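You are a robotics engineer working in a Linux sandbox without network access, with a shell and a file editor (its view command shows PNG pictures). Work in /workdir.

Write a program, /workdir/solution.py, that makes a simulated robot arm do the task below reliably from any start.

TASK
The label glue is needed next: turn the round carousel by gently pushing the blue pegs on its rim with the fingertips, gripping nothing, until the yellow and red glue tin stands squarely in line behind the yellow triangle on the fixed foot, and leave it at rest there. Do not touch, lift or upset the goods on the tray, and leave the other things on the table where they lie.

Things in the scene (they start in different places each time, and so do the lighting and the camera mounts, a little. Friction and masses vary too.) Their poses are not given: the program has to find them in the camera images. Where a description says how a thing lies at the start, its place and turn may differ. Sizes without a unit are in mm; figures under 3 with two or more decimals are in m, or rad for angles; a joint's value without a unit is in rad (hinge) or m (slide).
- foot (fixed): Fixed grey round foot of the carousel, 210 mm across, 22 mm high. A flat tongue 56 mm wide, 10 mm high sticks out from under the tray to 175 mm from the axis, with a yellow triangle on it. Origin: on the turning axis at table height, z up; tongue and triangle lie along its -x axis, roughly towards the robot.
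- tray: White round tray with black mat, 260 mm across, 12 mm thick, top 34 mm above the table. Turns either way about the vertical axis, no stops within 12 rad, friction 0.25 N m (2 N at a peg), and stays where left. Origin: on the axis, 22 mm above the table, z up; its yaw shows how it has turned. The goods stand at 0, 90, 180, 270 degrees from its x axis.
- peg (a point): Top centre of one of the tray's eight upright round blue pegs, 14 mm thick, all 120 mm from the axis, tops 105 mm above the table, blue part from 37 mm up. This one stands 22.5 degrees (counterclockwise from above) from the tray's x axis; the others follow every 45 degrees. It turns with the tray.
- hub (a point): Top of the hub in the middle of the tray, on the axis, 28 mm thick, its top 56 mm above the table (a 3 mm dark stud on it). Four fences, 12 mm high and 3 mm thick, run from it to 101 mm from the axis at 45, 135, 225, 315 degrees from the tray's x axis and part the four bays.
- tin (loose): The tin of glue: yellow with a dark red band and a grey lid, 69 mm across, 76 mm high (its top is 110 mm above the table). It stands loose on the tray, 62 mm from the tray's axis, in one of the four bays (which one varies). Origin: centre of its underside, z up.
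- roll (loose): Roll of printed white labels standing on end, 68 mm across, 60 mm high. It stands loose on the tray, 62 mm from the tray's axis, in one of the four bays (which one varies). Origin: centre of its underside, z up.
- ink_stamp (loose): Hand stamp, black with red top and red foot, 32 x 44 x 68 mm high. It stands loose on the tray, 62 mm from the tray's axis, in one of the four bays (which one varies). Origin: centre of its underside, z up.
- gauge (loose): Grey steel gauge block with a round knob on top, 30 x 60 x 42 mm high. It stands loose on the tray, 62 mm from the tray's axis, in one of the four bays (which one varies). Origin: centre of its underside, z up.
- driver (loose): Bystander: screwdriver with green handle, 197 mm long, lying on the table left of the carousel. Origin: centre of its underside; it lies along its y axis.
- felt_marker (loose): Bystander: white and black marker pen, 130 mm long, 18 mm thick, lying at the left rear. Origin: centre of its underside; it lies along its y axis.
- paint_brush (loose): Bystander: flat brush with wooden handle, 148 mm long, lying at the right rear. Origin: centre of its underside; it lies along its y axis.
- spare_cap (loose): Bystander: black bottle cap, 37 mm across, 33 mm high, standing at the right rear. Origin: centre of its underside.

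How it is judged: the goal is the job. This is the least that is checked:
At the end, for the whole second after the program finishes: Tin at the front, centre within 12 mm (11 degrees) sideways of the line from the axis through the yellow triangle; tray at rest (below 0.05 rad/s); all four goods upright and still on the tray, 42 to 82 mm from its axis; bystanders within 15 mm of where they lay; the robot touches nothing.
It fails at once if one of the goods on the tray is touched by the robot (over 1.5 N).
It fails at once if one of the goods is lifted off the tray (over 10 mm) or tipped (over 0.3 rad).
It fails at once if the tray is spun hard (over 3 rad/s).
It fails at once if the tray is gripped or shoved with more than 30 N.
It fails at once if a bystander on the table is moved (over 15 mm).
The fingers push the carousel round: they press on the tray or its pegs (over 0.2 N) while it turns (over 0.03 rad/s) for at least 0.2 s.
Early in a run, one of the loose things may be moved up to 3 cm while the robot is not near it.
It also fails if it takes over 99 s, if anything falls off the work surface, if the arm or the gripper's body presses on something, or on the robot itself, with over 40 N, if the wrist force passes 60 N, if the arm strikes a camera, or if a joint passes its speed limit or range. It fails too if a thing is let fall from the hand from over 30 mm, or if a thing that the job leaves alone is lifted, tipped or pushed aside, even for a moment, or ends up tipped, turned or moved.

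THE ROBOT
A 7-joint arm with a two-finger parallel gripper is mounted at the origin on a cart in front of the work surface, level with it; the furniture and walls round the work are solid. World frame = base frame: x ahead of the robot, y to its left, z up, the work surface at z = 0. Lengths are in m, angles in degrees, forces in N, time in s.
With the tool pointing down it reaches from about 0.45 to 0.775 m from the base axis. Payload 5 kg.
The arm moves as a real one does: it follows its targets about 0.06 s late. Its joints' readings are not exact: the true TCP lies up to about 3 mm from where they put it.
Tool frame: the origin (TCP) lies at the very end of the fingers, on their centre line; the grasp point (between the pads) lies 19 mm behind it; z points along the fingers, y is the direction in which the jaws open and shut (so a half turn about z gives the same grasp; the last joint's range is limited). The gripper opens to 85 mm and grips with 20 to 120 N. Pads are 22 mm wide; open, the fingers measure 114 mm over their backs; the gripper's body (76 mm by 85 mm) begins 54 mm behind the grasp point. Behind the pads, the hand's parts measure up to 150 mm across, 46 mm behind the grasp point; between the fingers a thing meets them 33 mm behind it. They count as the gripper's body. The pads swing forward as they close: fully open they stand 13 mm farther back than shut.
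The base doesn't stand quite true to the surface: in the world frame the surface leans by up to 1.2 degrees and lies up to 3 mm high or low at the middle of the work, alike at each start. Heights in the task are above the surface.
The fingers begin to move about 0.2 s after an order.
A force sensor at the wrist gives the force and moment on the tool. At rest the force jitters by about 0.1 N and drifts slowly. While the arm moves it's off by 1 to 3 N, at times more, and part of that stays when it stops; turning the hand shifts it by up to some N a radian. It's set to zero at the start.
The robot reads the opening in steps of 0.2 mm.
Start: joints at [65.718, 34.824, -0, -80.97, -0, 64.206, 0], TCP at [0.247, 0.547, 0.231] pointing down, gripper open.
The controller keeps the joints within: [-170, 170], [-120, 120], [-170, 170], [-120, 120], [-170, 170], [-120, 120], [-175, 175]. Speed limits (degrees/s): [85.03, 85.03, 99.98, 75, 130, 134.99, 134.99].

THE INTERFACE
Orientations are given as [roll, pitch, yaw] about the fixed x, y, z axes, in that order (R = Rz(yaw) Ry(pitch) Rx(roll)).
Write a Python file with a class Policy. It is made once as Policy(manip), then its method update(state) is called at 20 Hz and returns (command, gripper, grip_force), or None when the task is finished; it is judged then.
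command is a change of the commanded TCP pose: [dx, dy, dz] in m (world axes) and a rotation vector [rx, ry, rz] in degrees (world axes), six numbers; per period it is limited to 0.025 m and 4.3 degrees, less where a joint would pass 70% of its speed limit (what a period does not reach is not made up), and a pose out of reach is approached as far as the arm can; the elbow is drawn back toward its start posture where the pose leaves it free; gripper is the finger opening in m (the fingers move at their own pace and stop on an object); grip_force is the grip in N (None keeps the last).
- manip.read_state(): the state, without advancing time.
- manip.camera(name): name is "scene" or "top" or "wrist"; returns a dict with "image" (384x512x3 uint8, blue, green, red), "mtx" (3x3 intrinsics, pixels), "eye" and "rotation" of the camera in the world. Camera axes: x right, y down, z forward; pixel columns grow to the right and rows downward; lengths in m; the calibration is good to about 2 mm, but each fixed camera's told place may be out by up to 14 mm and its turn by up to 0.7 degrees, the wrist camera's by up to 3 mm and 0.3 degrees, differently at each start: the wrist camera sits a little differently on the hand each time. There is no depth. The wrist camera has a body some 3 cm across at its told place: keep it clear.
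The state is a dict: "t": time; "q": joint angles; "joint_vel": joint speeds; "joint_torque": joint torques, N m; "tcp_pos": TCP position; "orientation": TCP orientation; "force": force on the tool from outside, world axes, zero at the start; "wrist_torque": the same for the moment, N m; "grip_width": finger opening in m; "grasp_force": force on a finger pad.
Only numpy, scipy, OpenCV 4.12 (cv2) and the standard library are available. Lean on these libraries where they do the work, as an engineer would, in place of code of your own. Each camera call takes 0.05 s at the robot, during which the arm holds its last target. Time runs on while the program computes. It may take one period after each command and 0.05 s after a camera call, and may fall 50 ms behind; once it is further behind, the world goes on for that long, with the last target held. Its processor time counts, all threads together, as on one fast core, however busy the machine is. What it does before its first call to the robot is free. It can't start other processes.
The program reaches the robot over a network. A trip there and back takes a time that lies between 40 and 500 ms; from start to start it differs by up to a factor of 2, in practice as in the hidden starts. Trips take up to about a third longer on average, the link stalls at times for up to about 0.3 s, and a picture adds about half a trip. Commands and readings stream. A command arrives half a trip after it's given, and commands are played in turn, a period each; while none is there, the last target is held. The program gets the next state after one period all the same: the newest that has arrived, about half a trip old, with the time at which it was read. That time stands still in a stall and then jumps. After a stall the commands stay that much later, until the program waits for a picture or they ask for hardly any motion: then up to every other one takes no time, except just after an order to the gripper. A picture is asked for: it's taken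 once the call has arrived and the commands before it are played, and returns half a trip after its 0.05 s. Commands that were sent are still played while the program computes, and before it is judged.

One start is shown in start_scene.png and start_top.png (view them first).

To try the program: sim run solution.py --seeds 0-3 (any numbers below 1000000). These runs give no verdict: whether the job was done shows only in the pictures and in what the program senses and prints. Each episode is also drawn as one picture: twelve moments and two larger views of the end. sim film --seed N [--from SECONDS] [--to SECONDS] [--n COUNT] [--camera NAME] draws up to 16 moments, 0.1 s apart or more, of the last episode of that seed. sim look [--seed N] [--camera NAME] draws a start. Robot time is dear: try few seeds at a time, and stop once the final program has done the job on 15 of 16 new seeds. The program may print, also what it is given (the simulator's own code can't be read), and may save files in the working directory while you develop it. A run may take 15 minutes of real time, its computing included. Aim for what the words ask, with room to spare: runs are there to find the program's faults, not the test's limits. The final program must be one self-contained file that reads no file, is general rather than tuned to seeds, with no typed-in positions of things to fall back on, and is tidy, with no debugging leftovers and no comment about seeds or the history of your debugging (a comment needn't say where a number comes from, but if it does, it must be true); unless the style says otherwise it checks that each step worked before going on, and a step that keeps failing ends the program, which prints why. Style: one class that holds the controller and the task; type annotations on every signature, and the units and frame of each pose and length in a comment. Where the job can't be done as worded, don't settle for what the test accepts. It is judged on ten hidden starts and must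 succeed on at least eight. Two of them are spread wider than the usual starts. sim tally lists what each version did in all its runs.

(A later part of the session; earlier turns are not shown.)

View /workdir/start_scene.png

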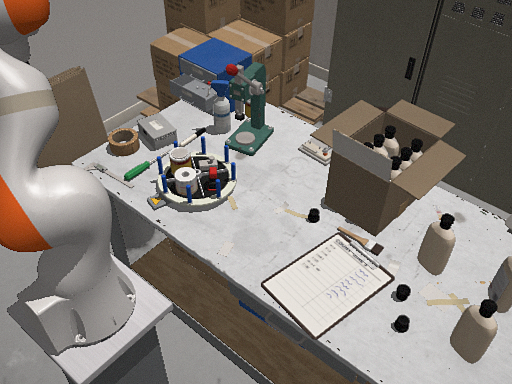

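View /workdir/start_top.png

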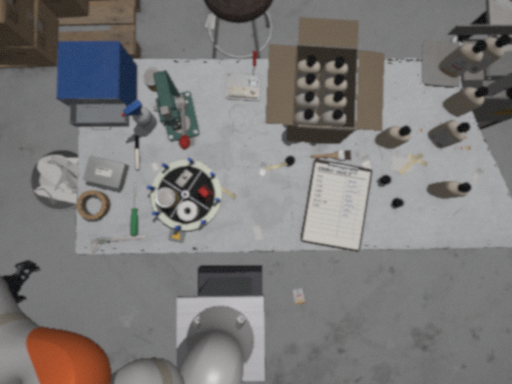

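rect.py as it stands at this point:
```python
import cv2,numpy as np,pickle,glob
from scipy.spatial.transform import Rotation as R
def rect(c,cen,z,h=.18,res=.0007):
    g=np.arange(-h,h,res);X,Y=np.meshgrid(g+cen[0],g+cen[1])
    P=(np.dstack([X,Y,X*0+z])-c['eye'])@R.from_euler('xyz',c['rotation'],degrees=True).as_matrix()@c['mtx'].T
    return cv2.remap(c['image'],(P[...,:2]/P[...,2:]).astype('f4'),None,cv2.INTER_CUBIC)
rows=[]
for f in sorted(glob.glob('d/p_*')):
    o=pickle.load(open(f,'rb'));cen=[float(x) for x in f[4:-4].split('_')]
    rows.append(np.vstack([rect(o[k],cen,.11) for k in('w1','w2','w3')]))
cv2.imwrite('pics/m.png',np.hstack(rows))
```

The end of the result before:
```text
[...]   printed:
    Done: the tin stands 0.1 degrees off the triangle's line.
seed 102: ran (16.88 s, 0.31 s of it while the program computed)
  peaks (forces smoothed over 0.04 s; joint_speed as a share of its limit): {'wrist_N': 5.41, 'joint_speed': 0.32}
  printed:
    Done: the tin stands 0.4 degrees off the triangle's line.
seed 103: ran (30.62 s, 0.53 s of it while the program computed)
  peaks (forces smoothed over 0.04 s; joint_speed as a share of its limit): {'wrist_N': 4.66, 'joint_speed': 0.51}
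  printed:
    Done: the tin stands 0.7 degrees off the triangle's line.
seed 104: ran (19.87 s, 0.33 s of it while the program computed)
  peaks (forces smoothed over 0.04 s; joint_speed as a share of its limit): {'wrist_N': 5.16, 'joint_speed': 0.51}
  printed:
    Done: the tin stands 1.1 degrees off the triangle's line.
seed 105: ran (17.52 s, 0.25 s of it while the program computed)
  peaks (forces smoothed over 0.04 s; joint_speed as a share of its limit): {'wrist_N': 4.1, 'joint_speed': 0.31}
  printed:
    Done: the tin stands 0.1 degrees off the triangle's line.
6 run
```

```bash
cd /workdir; sim run solution.py --seeds 106-110 | grep -v drawn; sim run solution.py --seeds 111-115 | grep -v drawn; python3 -c "
import cv2,numpy as np,glob
F=[cv2.imread(glob.glob(f'pics/film_*_{s}.png')[0]) for s in range(100,116)]
I=[cv2.putText(f[675:1000,150:600].copy(),str(100+i),(5,25),0,.8,(0,0,255),2) for i,f in enumerate(F)]
cv2.imwrite('pics/m.png',np.vstack([np.hstack(I[k:k+4]) for k in range(0,16,4)]))
I=[cv2.resize(np.hstack([f[50:170,640:840],f[500:620,940:1140]]),None,fx=1.3,fy=1.3) for f in F]
cv2.imwrite('pics/m2.png',np.vstack([np.hstack(I[k:k+4]) for k in range(0,16,4)]))"; sim tally
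```

View /workdir/pics/m.png

View /workdir/pics/m2.png

```text
seed 106: ran (28.07 s, 0.53 s of it while the program computed)
  peaks (forces smoothed over 0.04 s; joint_speed as a share of its limit): {'wrist_N': 5.37, 'joint_speed': 0.37}
  printed:
    Done: the tin stands 0.2 degrees off the triangle's line.
seed 107: ran (17.08 s, 0.34 s of it while the program computed)
  peaks (forces smoothed over 0.04 s; joint_speed as a share of its limit): {'wrist_N': 5.78, 'joint_speed': 0.38}
  printed:
    Done: the tin stands 0.3 degrees off the triangle's line.
seed 108: ran (16.08 s, 0.41 s of it while the program computed)
  peaks (forces smoothed over 0.04 s; joint_speed as a share of its limit): {'wrist_N': 5.85, 'joint_speed': 0.37}
  printed:
    Done: the tin stands 0.2 degrees off the triangle's line.
seed 109: ran (19.38 s, 0.33 s of it while the program computed)
  peaks (forces smoothed over 0.04 s; joint_speed as a share of its limit): {'wrist_N': 5.05, 'joint_speed': 0.45}
  printed:
    Done: the tin stands 0.0 degrees off the triangle's line.
seed 110: ran (29.76 s, 0.4 s of it while the program computed)
  peaks (forces smoothed over 0.04 s; joint_speed as a share of its limit): {'wrist_N': 3.25, 'joint_speed': 0.42}
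  printed:
    Done: the tin stands 1.5 degrees off the triangle's line.
5 run
seed 111: ran (32.39 s, 0.49 s of it while the program computed)
  peaks (forces smoothed over 0.04 s; joint_speed as a share of its limit): {'wrist_N': 4.14, 'joint_speed': 0.52}
  printed:
    Done: the tin stands 0.4 degrees off the triangle's line.
seed 112: ran (21.15 s, 0.37 s of it while the program computed)
  peaks (forces smoothed over 0.04 s; joint_speed as a share of its limit): {'wrist_N': 5.3, 'joint_speed': 0.31}
  printed:
    Done: the tin stands 0.7 degrees off the triangle's line.
seed 113: ran (17.69 s, 0.33 s of it while the program computed)
  peaks (forces smoothed over 0.04 s; joint_speed as a share of its limit): {'wrist_N': 4.97, 'joint_speed': 0.37}
  printed:
    Done: the tin stands 1.0 degrees off the triangle's line.
seed 114: ran (17.1 s, 0.34 s of it while the program computed)
  peaks (forces smoothed over 0.04 s; joint_speed as a share of its limit): {'wrist_N': 4.38, 'joint_speed': 0.35}
  printed:
    Done: the tin stands 0.8 degrees off the triangle's line.
seed 115: ran (25.56 s, 0.37 s of it while the program computed)
  peaks (forces smoothed over 0.04 s; joint_speed as a share of its limit): {'wrist_N': 5.81, 'joint_speed': 0.39}
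  printed:
    Done: the tin stands 0.1 degrees off the triangle's line.
5 run
version 1, probe.py: 1 runs, on seeds 1; peak wrist force 0 N, highest fall 0 mm, largest shift of a thing to be left alone 0 mm
version 2, probe.py: 4 runs, on seeds 2-5; peak wrist force 6 N, highest fall 0 mm, largest shift of a thing to be left alone 0 mm
version 3, dbg.py: 4 runs, on seeds 0-3; peak wrist force 5 N, highest fall 0 mm, largest shift of a thing to be left alone 0 mm
version 4, dbg.py: 4 runs, on seeds 23-25,27; peak wrist force 6 N, highest fall 0 mm, largest shift of a thing to be left alone 0 mm
version 5, solution.py as it stands: 16 runs, on seeds 100-115; peak wrist force 6 N, highest fall 0 mm, largest shift of a thing to be left alone 0 mm
```

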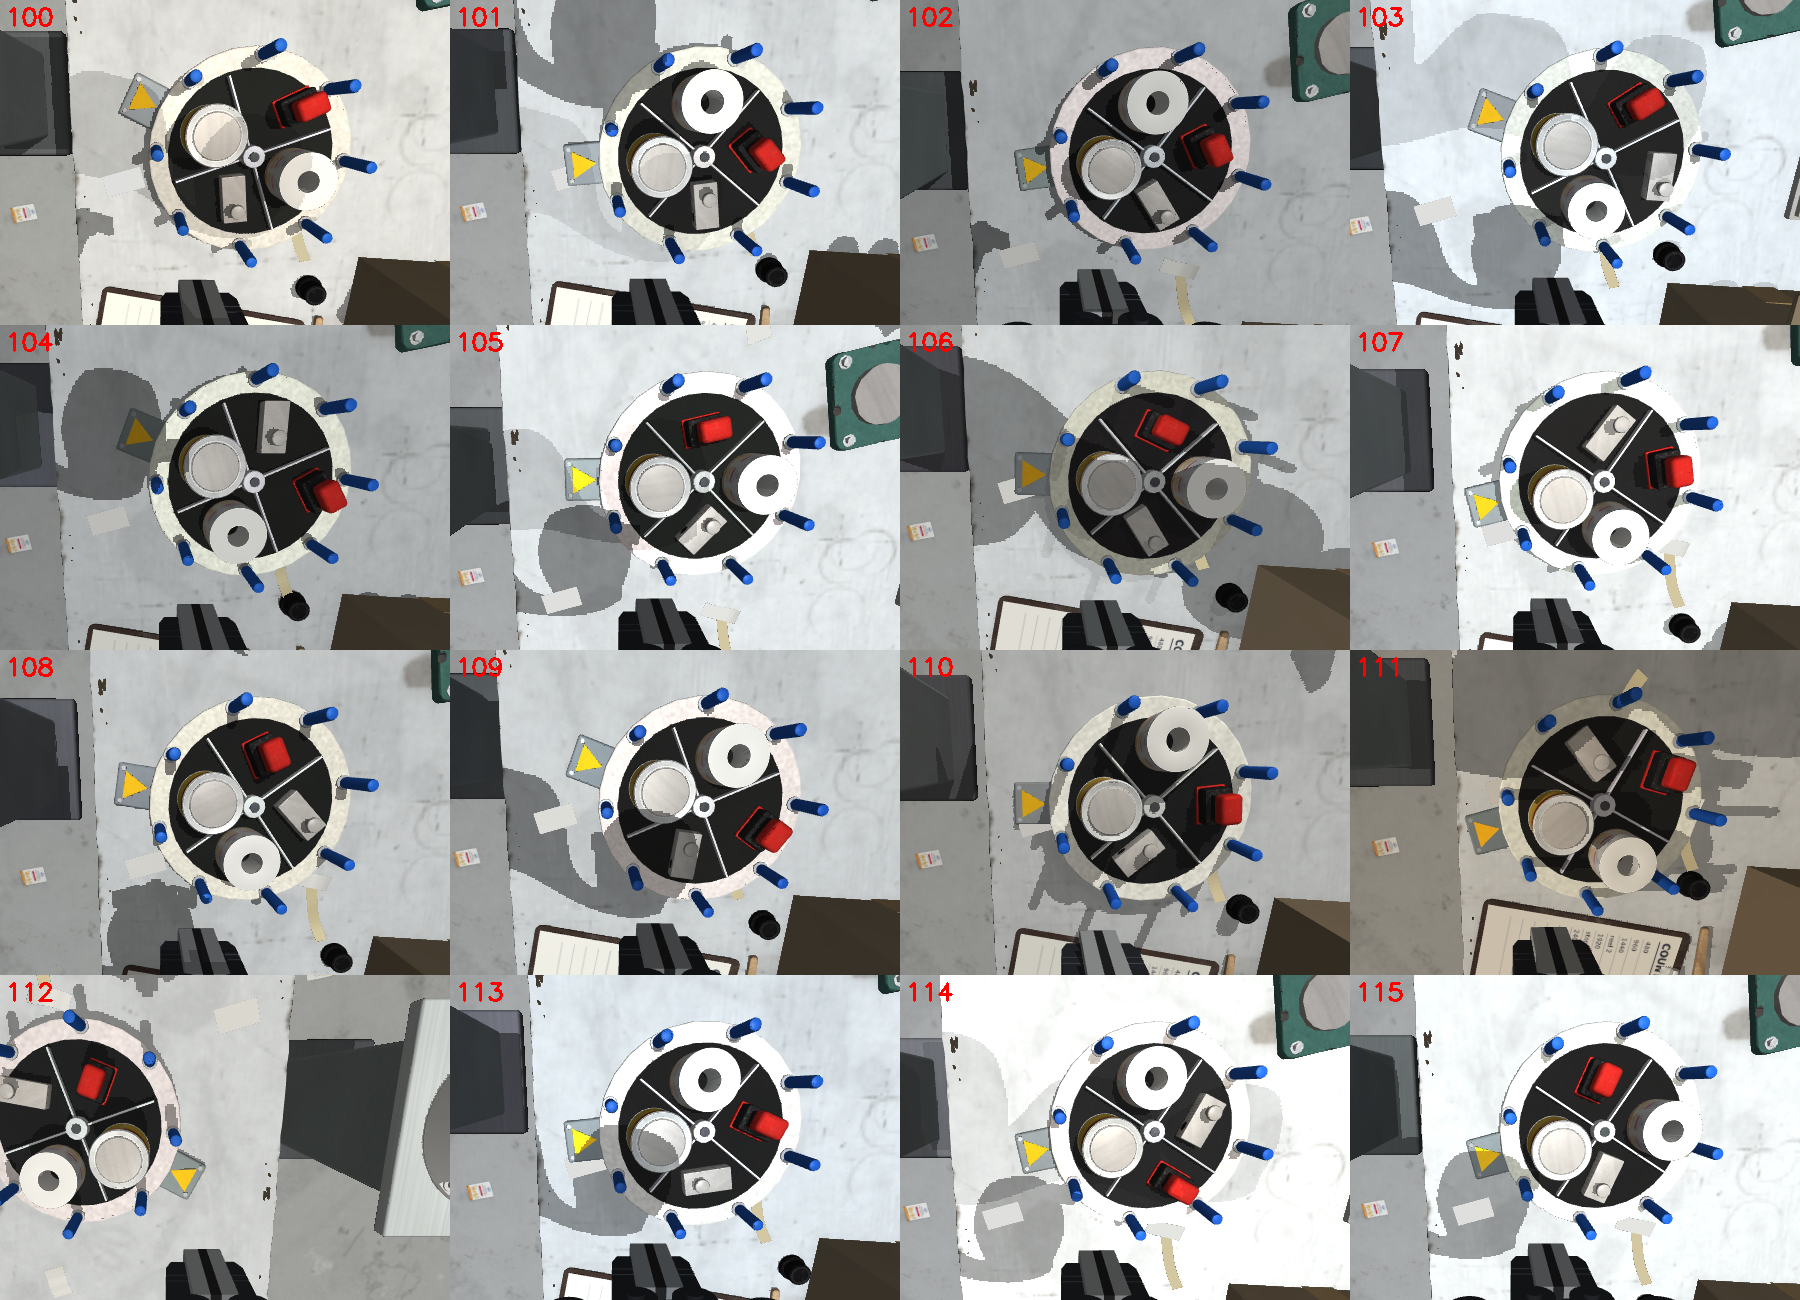

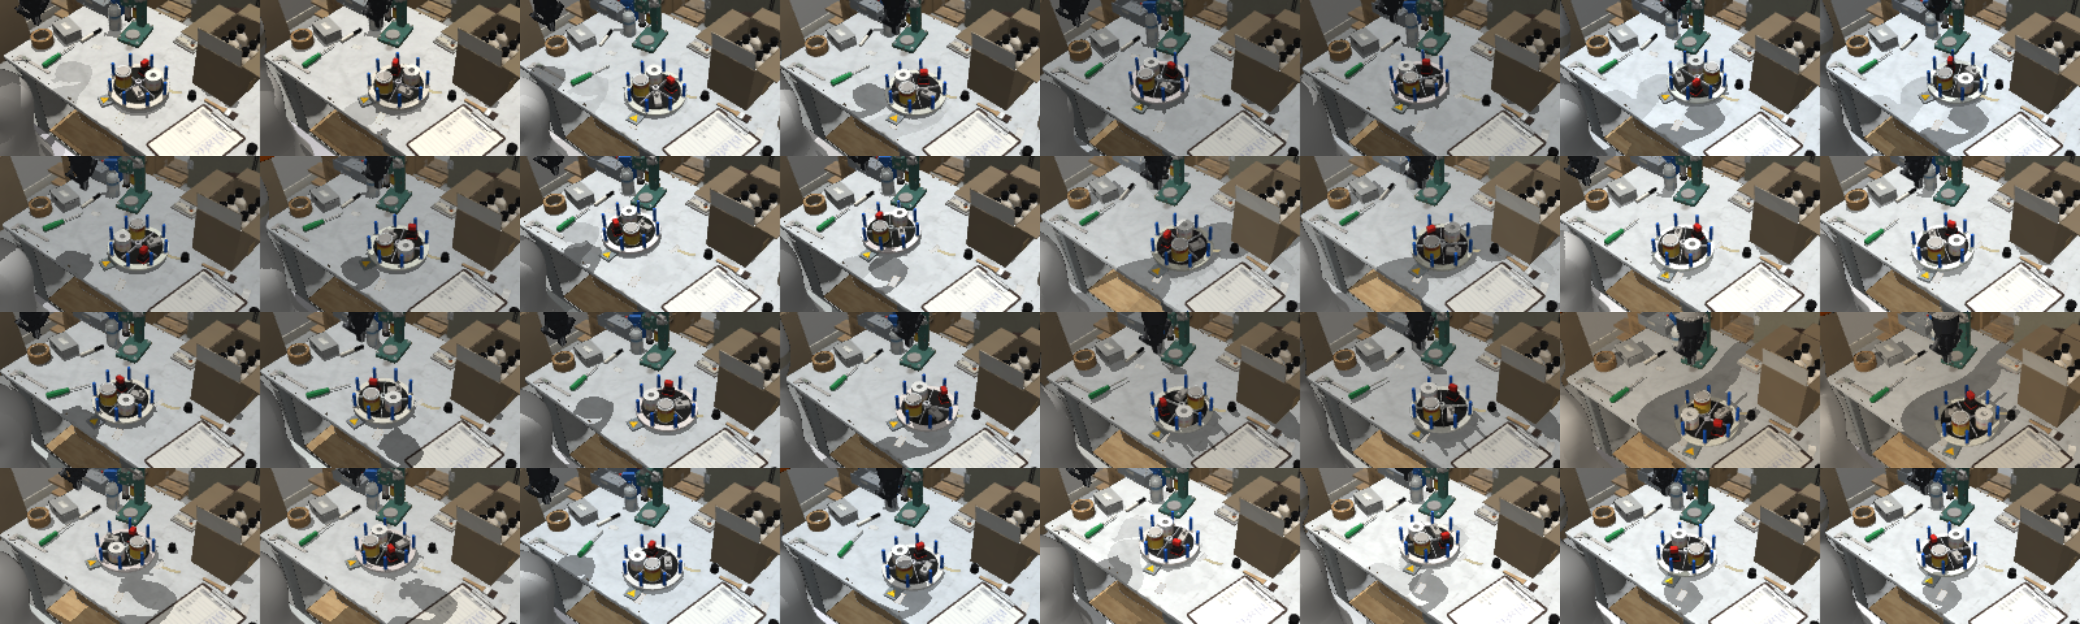

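```bash
cd /workdir; rm -rf d ed.py off*.py plan.py probe.py rect.py tri.py mkdbg.py dbg.py __pycache__; sed -n 1,250p solution.py; grep -nE "seed|open\(|pickle" solution.py; awk 'length>100' solution.py; ls
```

```text
"""Turn the carousel by its pegs until the glue tin stands behind the yellow triangle.

The fixed cameras find the carousel and the press lever that hangs behind it. The arm then
alternates between a survey from above with the wrist camera and a stroke, in which the shut
fingertips dip in behind a peg and push it along a clear part of the rim.

Conventions, unless a comment says otherwise:
  length, height  m, world frame (heights along z)
  point           complex x + iy, m, world frame, seen from above
  bearing, turn   rad, counterclockwise about the carousel's axis; bearings from world x
  pose            [x, y, z, yaw] of the TCP, tool pointing down; m and rad, world frame
  view            the dict returned by manip.camera
"""
from itertools import permutations, product
from typing import Any, Callable, Generator, Optional

import cv2
import numpy as np
from numpy.typing import ArrayLike
from scipy.spatial.transform import Rotation

# A motion yields one command per period: [dx, dy, dz] in m, [rx, ry, rz] in degrees, world axes.
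Motion = Generator[np.ndarray, None, Any]


class Policy:
    """Perception, stroke planning and arm control for the carousel task."""

    # The carousel and its goods: radii in m, heights in m above the table.
    RING_RADIUS, PEG_RADIUS = 0.120, 0.007
    PEG_TOP, PEG_MIDDLE = 0.105, 0.080
    PEG_BEARINGS = np.arange(8) * np.pi / 4  # rad, from any one peg
    MAT_RADIUS, MAT_TOP = 0.1045, 0.034
    MARK_RANGE, MARK_TOP = (0.135, 0.175), 0.010  # the triangle: m from the axis, height
    BAY_RADIUS, BAY_PLAY = 0.062, 0.032  # a good's usual distance from the axis, and its play
    TIN_RADIUS, TIN_TOP = 0.0345, 0.110
    LID_EDGES = (0.024, 0.0268, 0.0335)  # radii of the circles that show on the tin's lid
    ROLL_RADIUS, CORE_RADIUS, ROLL_TOP = 0.034, 0.0125, 0.094
    STAMP_RADIUS, STAMP_TOP = 0.027, 0.102

    # Vision. A colour is (hue, hue tolerance, least saturation, least value) in OpenCV's HSV.
    BLUE, YELLOW, RED = (111, 13, 80, 25), (26, 12, 110, 30), (0, 8, 105, 35)
    PIXEL = 0.0007  # m per pixel of a plan picture
    PLAN_HALF = 0.19  # m from a plan picture's centre to its edge

    # Where the hand works.
    SURVEY_Z, HOVER_Z, PUSH_Z = 0.41, 0.14, 0.086  # TCP heights, m, world frame
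    SURVEY_SETBACK = 0.11  # m from the axis along world -x
    FINGER_RADII = (0.123, 0.127)  # m from the axis; the outer one where goods crowd the rim
    FINGER_HALF = 0.0135  # m from the TCP to the back of a shut fingertip, along tool y
    FINGER_CLEARANCE = 0.021  # least m from the TCP to the side of a good
    RUN_UP = np.radians(6.0)  # free travel behind a peg before and after a push
    MIN_REACH = 0.435  # m from the base axis
    MAX_X = 0.59  # m, world x: the hand stays over the front of the bench
    WRIST_OFFSET = -0.012j  # x + iy, m, world axes: the wrist bulges to the right of the TCP
    LEVER_CLEARANCE = 0.138  # least horizontal m from the wrist's middle to the lever's knob
    MAX_TWIST = np.radians(155.0)  # tool yaw relative to the arm's own direction

    # Control. Speeds are peaks, in m/s of the TCP and rad/s of its yaw.
    PERIOD = 0.05  # s
    RAMP = 0.45  # s to get up to speed
    TRAVEL_SPEED, DIP_SPEED, PUSH_SPEED = 0.24, 0.07, 0.055
    YAW_SPEED = np.radians(65.0)
    FORCE_LIMIT = 16.0  # N of change at the wrist that breaks off a dip or a push
    TOLERANCE = np.radians(1.5)  # tin's bearing from the triangle's: 1.6 mm sideways
    ATTEMPTS = 3
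    LAST_STROKE_TIME = 84.0  # s; a stroke begun later might not end within the time limit

    def __init__(self, manip: Any) -> None:
        self.manip = manip
        self.state: dict = {}
        self.pose = np.zeros(4)  # commanded pose
        self.knob = 0j  # point: the end of the press lever
        self.axis = 0j  # point: the carousel's axis at the height of the peg tops
        self.pegs = np.zeros(8)  # bearings
        self.tin = 0.0  # bearing
        self.mark = 0.0  # bearing of the triangle
        self.goods: list[tuple[complex, float]] = []  # (point, radius in m) of the tall goods
        self.shortfall: dict[int, float] = {1: 0.0, -1: 0.0}  # rad a push loses, either way
        self.task = self._run()

    def update(self, state: dict) -> Optional[tuple[np.ndarray, float, float]]:
        """Give the next command; the fingers stay shut (0 m) at the least grip force."""
        self.state = state
        try:
            return next(self.task), 0.0, 20.0
        except StopIteration:
            return None
        except RuntimeError as reason:
            print(f"Stopped: {reason}.")
            return None

    # ---------------------------------------------------------------- task

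    def _run(self) -> Motion:
        """Survey and push until the tin is seen in line, with the hand well clear."""
        self.pose = self._measured_pose()
        yield from self._retry(self._look_from_afar)
        yield from self._survey()
        failures = 0
        while abs(error := self._wrap(self.mark - self.tin)) > self.TOLERANCE:
            if self.state["t"] > self.LAST_STROKE_TIME:
                raise RuntimeError(f"out of time with {np.degrees(error):.1f} degrees to go")
            peg, turn, radius = self._plan_stroke(error)
            way = int(np.sign(turn))
            extra = self.shortfall[way]
            expected = self.tin + turn
            unhindered = yield from self._stroke(peg, peg + turn + way * extra, way, radius)
            yield from self._survey()
            missing = way * self._wrap(expected - self.tin)
            if unhindered and abs(missing) < self.RUN_UP:
                self.shortfall[way] = float(np.clip(extra + missing, -self.RUN_UP, self.RUN_UP))
                continue
            failures += 1
            reason = "the tray did not follow the push" if unhindered else "the hand was blocked"
            if failures == self.ATTEMPTS:
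                raise RuntimeError(reason)
            print(f"Trying again: {reason}.")
        print(f"Done: the tin stands {np.degrees(abs(error)):.1f} degrees off the triangle's line.")

    def _retry(self, look: Callable[[int], Motion]) -> Motion:
        """Repeat a look until it succeeds; pass on its complaint if it keeps failing."""
        for attempt in range(1, self.ATTEMPTS + 1):
            try:
                return (yield from look(attempt))
            except RuntimeError as reason:
                if attempt == self.ATTEMPTS:
                    raise
                print(f"Looking again: {reason}.")

    def _look_from_afar(self, attempt: int) -> Motion:
        """Find the carousel roughly, and the press lever, with the fixed cameras."""
        yield from self._hold(0.5 * (attempt - 1))
        top, scene = self._picture("top"), self._picture("scene")
        pixels = self._spots(self._mask(top["image"], self.BLUE), 3, 120)
        self.axis, self.pegs = self._fit_ring(self._on_plane(top, pixels, self.PEG_MIDDLE), 0.015)
        self.knob = self._find_knob(top, scene)

    def _survey(self) -> Motion:
        """Measure the carousel from above."""
        yield from self._retry(self._look_from_above)

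    def _look_from_above(self, attempt: int) -> Motion:
        """Take and read a wrist picture; each further attempt is made from a little higher."""
        side = 1 if self.pose[3] >= 0 else -1
        place = self.axis - self.SURVEY_SETBACK - 0.015j * side  # point: centres the picture
        while abs(place - self.knob) < self.LEVER_CLEARANCE:
            place -= 0.01
        height = self.SURVEY_Z + 0.03 * (attempt - 1)
        goal = np.array([place.real, place.imag, height, side * np.pi / 2])  # pose
        yield from self._follow([goal], self.TRAVEL_SPEED)
        yield from self._arrive()
        self._read_carousel(self._picture("wrist"))

    def _look_closely(self, attempt: int) -> Motion:
        """Return how far the two pegs by the fingers are from their surveyed points (x + iy, m)."""
        yield from self._hold(0.2 * (attempt - 1))
        tops = self._find_peg_tops(self._picture("wrist"))
        ring = self.axis + self.RING_RADIUS * np.exp(1j * self.pegs)
        beside = ring[np.argsort(np.abs(ring - complex(*self.pose[:2])))[:2]]
        shifts = [top - peg for top, peg in product(tops, beside) if abs(top - peg) < 0.025]
        if not shifts:
            raise RuntimeError("the pegs are not where they were seen from above")
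        return complex(np.mean(shifts))

    def _stroke(self, start: float, end: float, way: int, radius: float) -> Motion:
        """Push the peg at bearing `start` to bearing `end`; return False if blocked.

        `way` is +1 for counterclockwise, -1 for clockwise. The fingers run `radius` m from the
        axis and end above the pegs.
        """
        sweep = self._push_poses(np.linspace(start - way * self.RUN_UP, end, 90), way, radius)
        yield from self._follow([self._above(sweep[0])], self.TRAVEL_SPEED)
        yield from self._arrive()
        if self.state["grip_width"] > 0.003:  # m
            raise RuntimeError("the fingers did not shut")
        shift = yield from self._retry(self._look_closely)
        offset = np.array([shift.real, shift.imag, 0.0, 0.0])  # change of pose
        sweep += offset
        dip = [self._above(sweep[0]), sweep[0]]
        rest = np.array(self.state["force"])
        unhindered = ((yield from self._follow(dip, self.DIP_SPEED, rest))
                      and (yield from self._follow(sweep, self.PUSH_SPEED, rest)))
        if unhindered:
            retreat = self._push_poses(np.array([end - way * self.RUN_UP]), way, radius) + offset
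        else:
            retreat = [self._measured_pose()]
        yield from self._follow(retreat, self.DIP_SPEED)
        yield from self._follow([self._above(self.pose)], self.TRAVEL_SPEED)
        return unhindered

    # ------------------------------------------------------------ planning

    def _plan_stroke(self, error: float) -> tuple[float, float, float]:
        """The first stroke of the shortest safe plan for the turn `error`, either way round.

        Returns the peg's bearing, the turn, and the fingers' distance from the axis in m.
        """
        for radius in self.FINGER_RADII:
            plans = [self._plan_turn(turn, radius)
                     for turn in (error, error - np.copysign(2 * np.pi, error))]
            if any(plans):
                return (*min(filter(None, plans), key=len)[0], radius)
        raise RuntimeError("the pegs cannot be pushed far enough without touching something")

    def _plan_turn(self, turn: float, radius: float) -> list[tuple[float, float]]:
        """Split a turn into strokes (peg's present bearing, turn); empty if it can't be done.

        The fingers run `radius` m from the axis.
        """
        way, done, strokes = int(np.sign(turn)), 0.0, []
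        rooms = {}  # m between the TCP and the goods, by peg; the goods turn with the pegs
        for peg in self.pegs:
            run_up = self._push_poses(np.linspace(peg - way * self.RUN_UP, peg, 5), way, radius)
            rooms[peg] = min(np.abs(run_up[:, :2] @ [1, 1j] - point).min() - size
                             for point, size in self.goods)
        while (left := abs(turn - done)) > 1e-6:
            travel = np.append(np.arange(-self.RUN_UP, left, 0.01), left)  # rad
            options = []
            for peg, room in rooms.items():
                poses = self._push_poses((peg + done) % (2 * np.pi) + way * travel, way, radius)
                gain = travel[np.logical_and.accumulate(self._in_workspace(poses))].max(initial=0)
                if room >= self.FINGER_CLEARANCE and gain >= min(left, self.RUN_UP):
                    # Finishing comes first; then a long turn, ample room and little hand swing.
                    swing = abs(poses[0, 3] - self.pose[3])  # rad
                    merit = (gain >= left, gain + 5 * min(room, 0.04) - 0.02 * swing)
                    options.append((merit, peg % (2 * np.pi), way * gain))
            if not options:
                return []
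            strokes.append(max(options)[1:])
            done += strokes[-1][1]
        return strokes

    def _push_poses(self, bearings: np.ndarray, way: int, radius: float) -> np.ndarray:
        """Poses `radius` m out, camera inwards, with a finger's back on a peg at each bearing."""
        offset = radius - 1j * way * (self.PEG_RADIUS + self.FINGER_HALF)
        points = self.axis + offset * np.exp(1j * bearings)
        heights = np.full(len(bearings), self.PUSH_Z)
        return np.column_stack([points.real, points.imag, heights, bearings - np.pi])

    def _in_workspace(self, poses: np.ndarray) -> np.ndarray:
        """Which poses are within the arm's range and clear of the tall things on the bench."""
        points = poses[:, :2] @ [1, 1j]
        return ((np.abs(points) >= self.MIN_REACH) & (points.real <= self.MAX_X)
                & (np.abs(points + self.WRIST_OFFSET - self.knob) >= self.LEVER_CLEARANCE)
                & (np.abs(poses[:, 3] - np.angle(points)) <= self.MAX_TWIST))

    def _above(self, pose: np.ndarray) -> np.ndarray:
        """The pose straight above `pose` that clears the pegs and the goods."""
        return np.array([pose[0], pose[1], self.HOVER_Z, pose[3]])
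        """The view redrawn round the axis on the level plane at a height, and each pixel's point."""
pics
solution.py
start_scene.png
start_top.png
```

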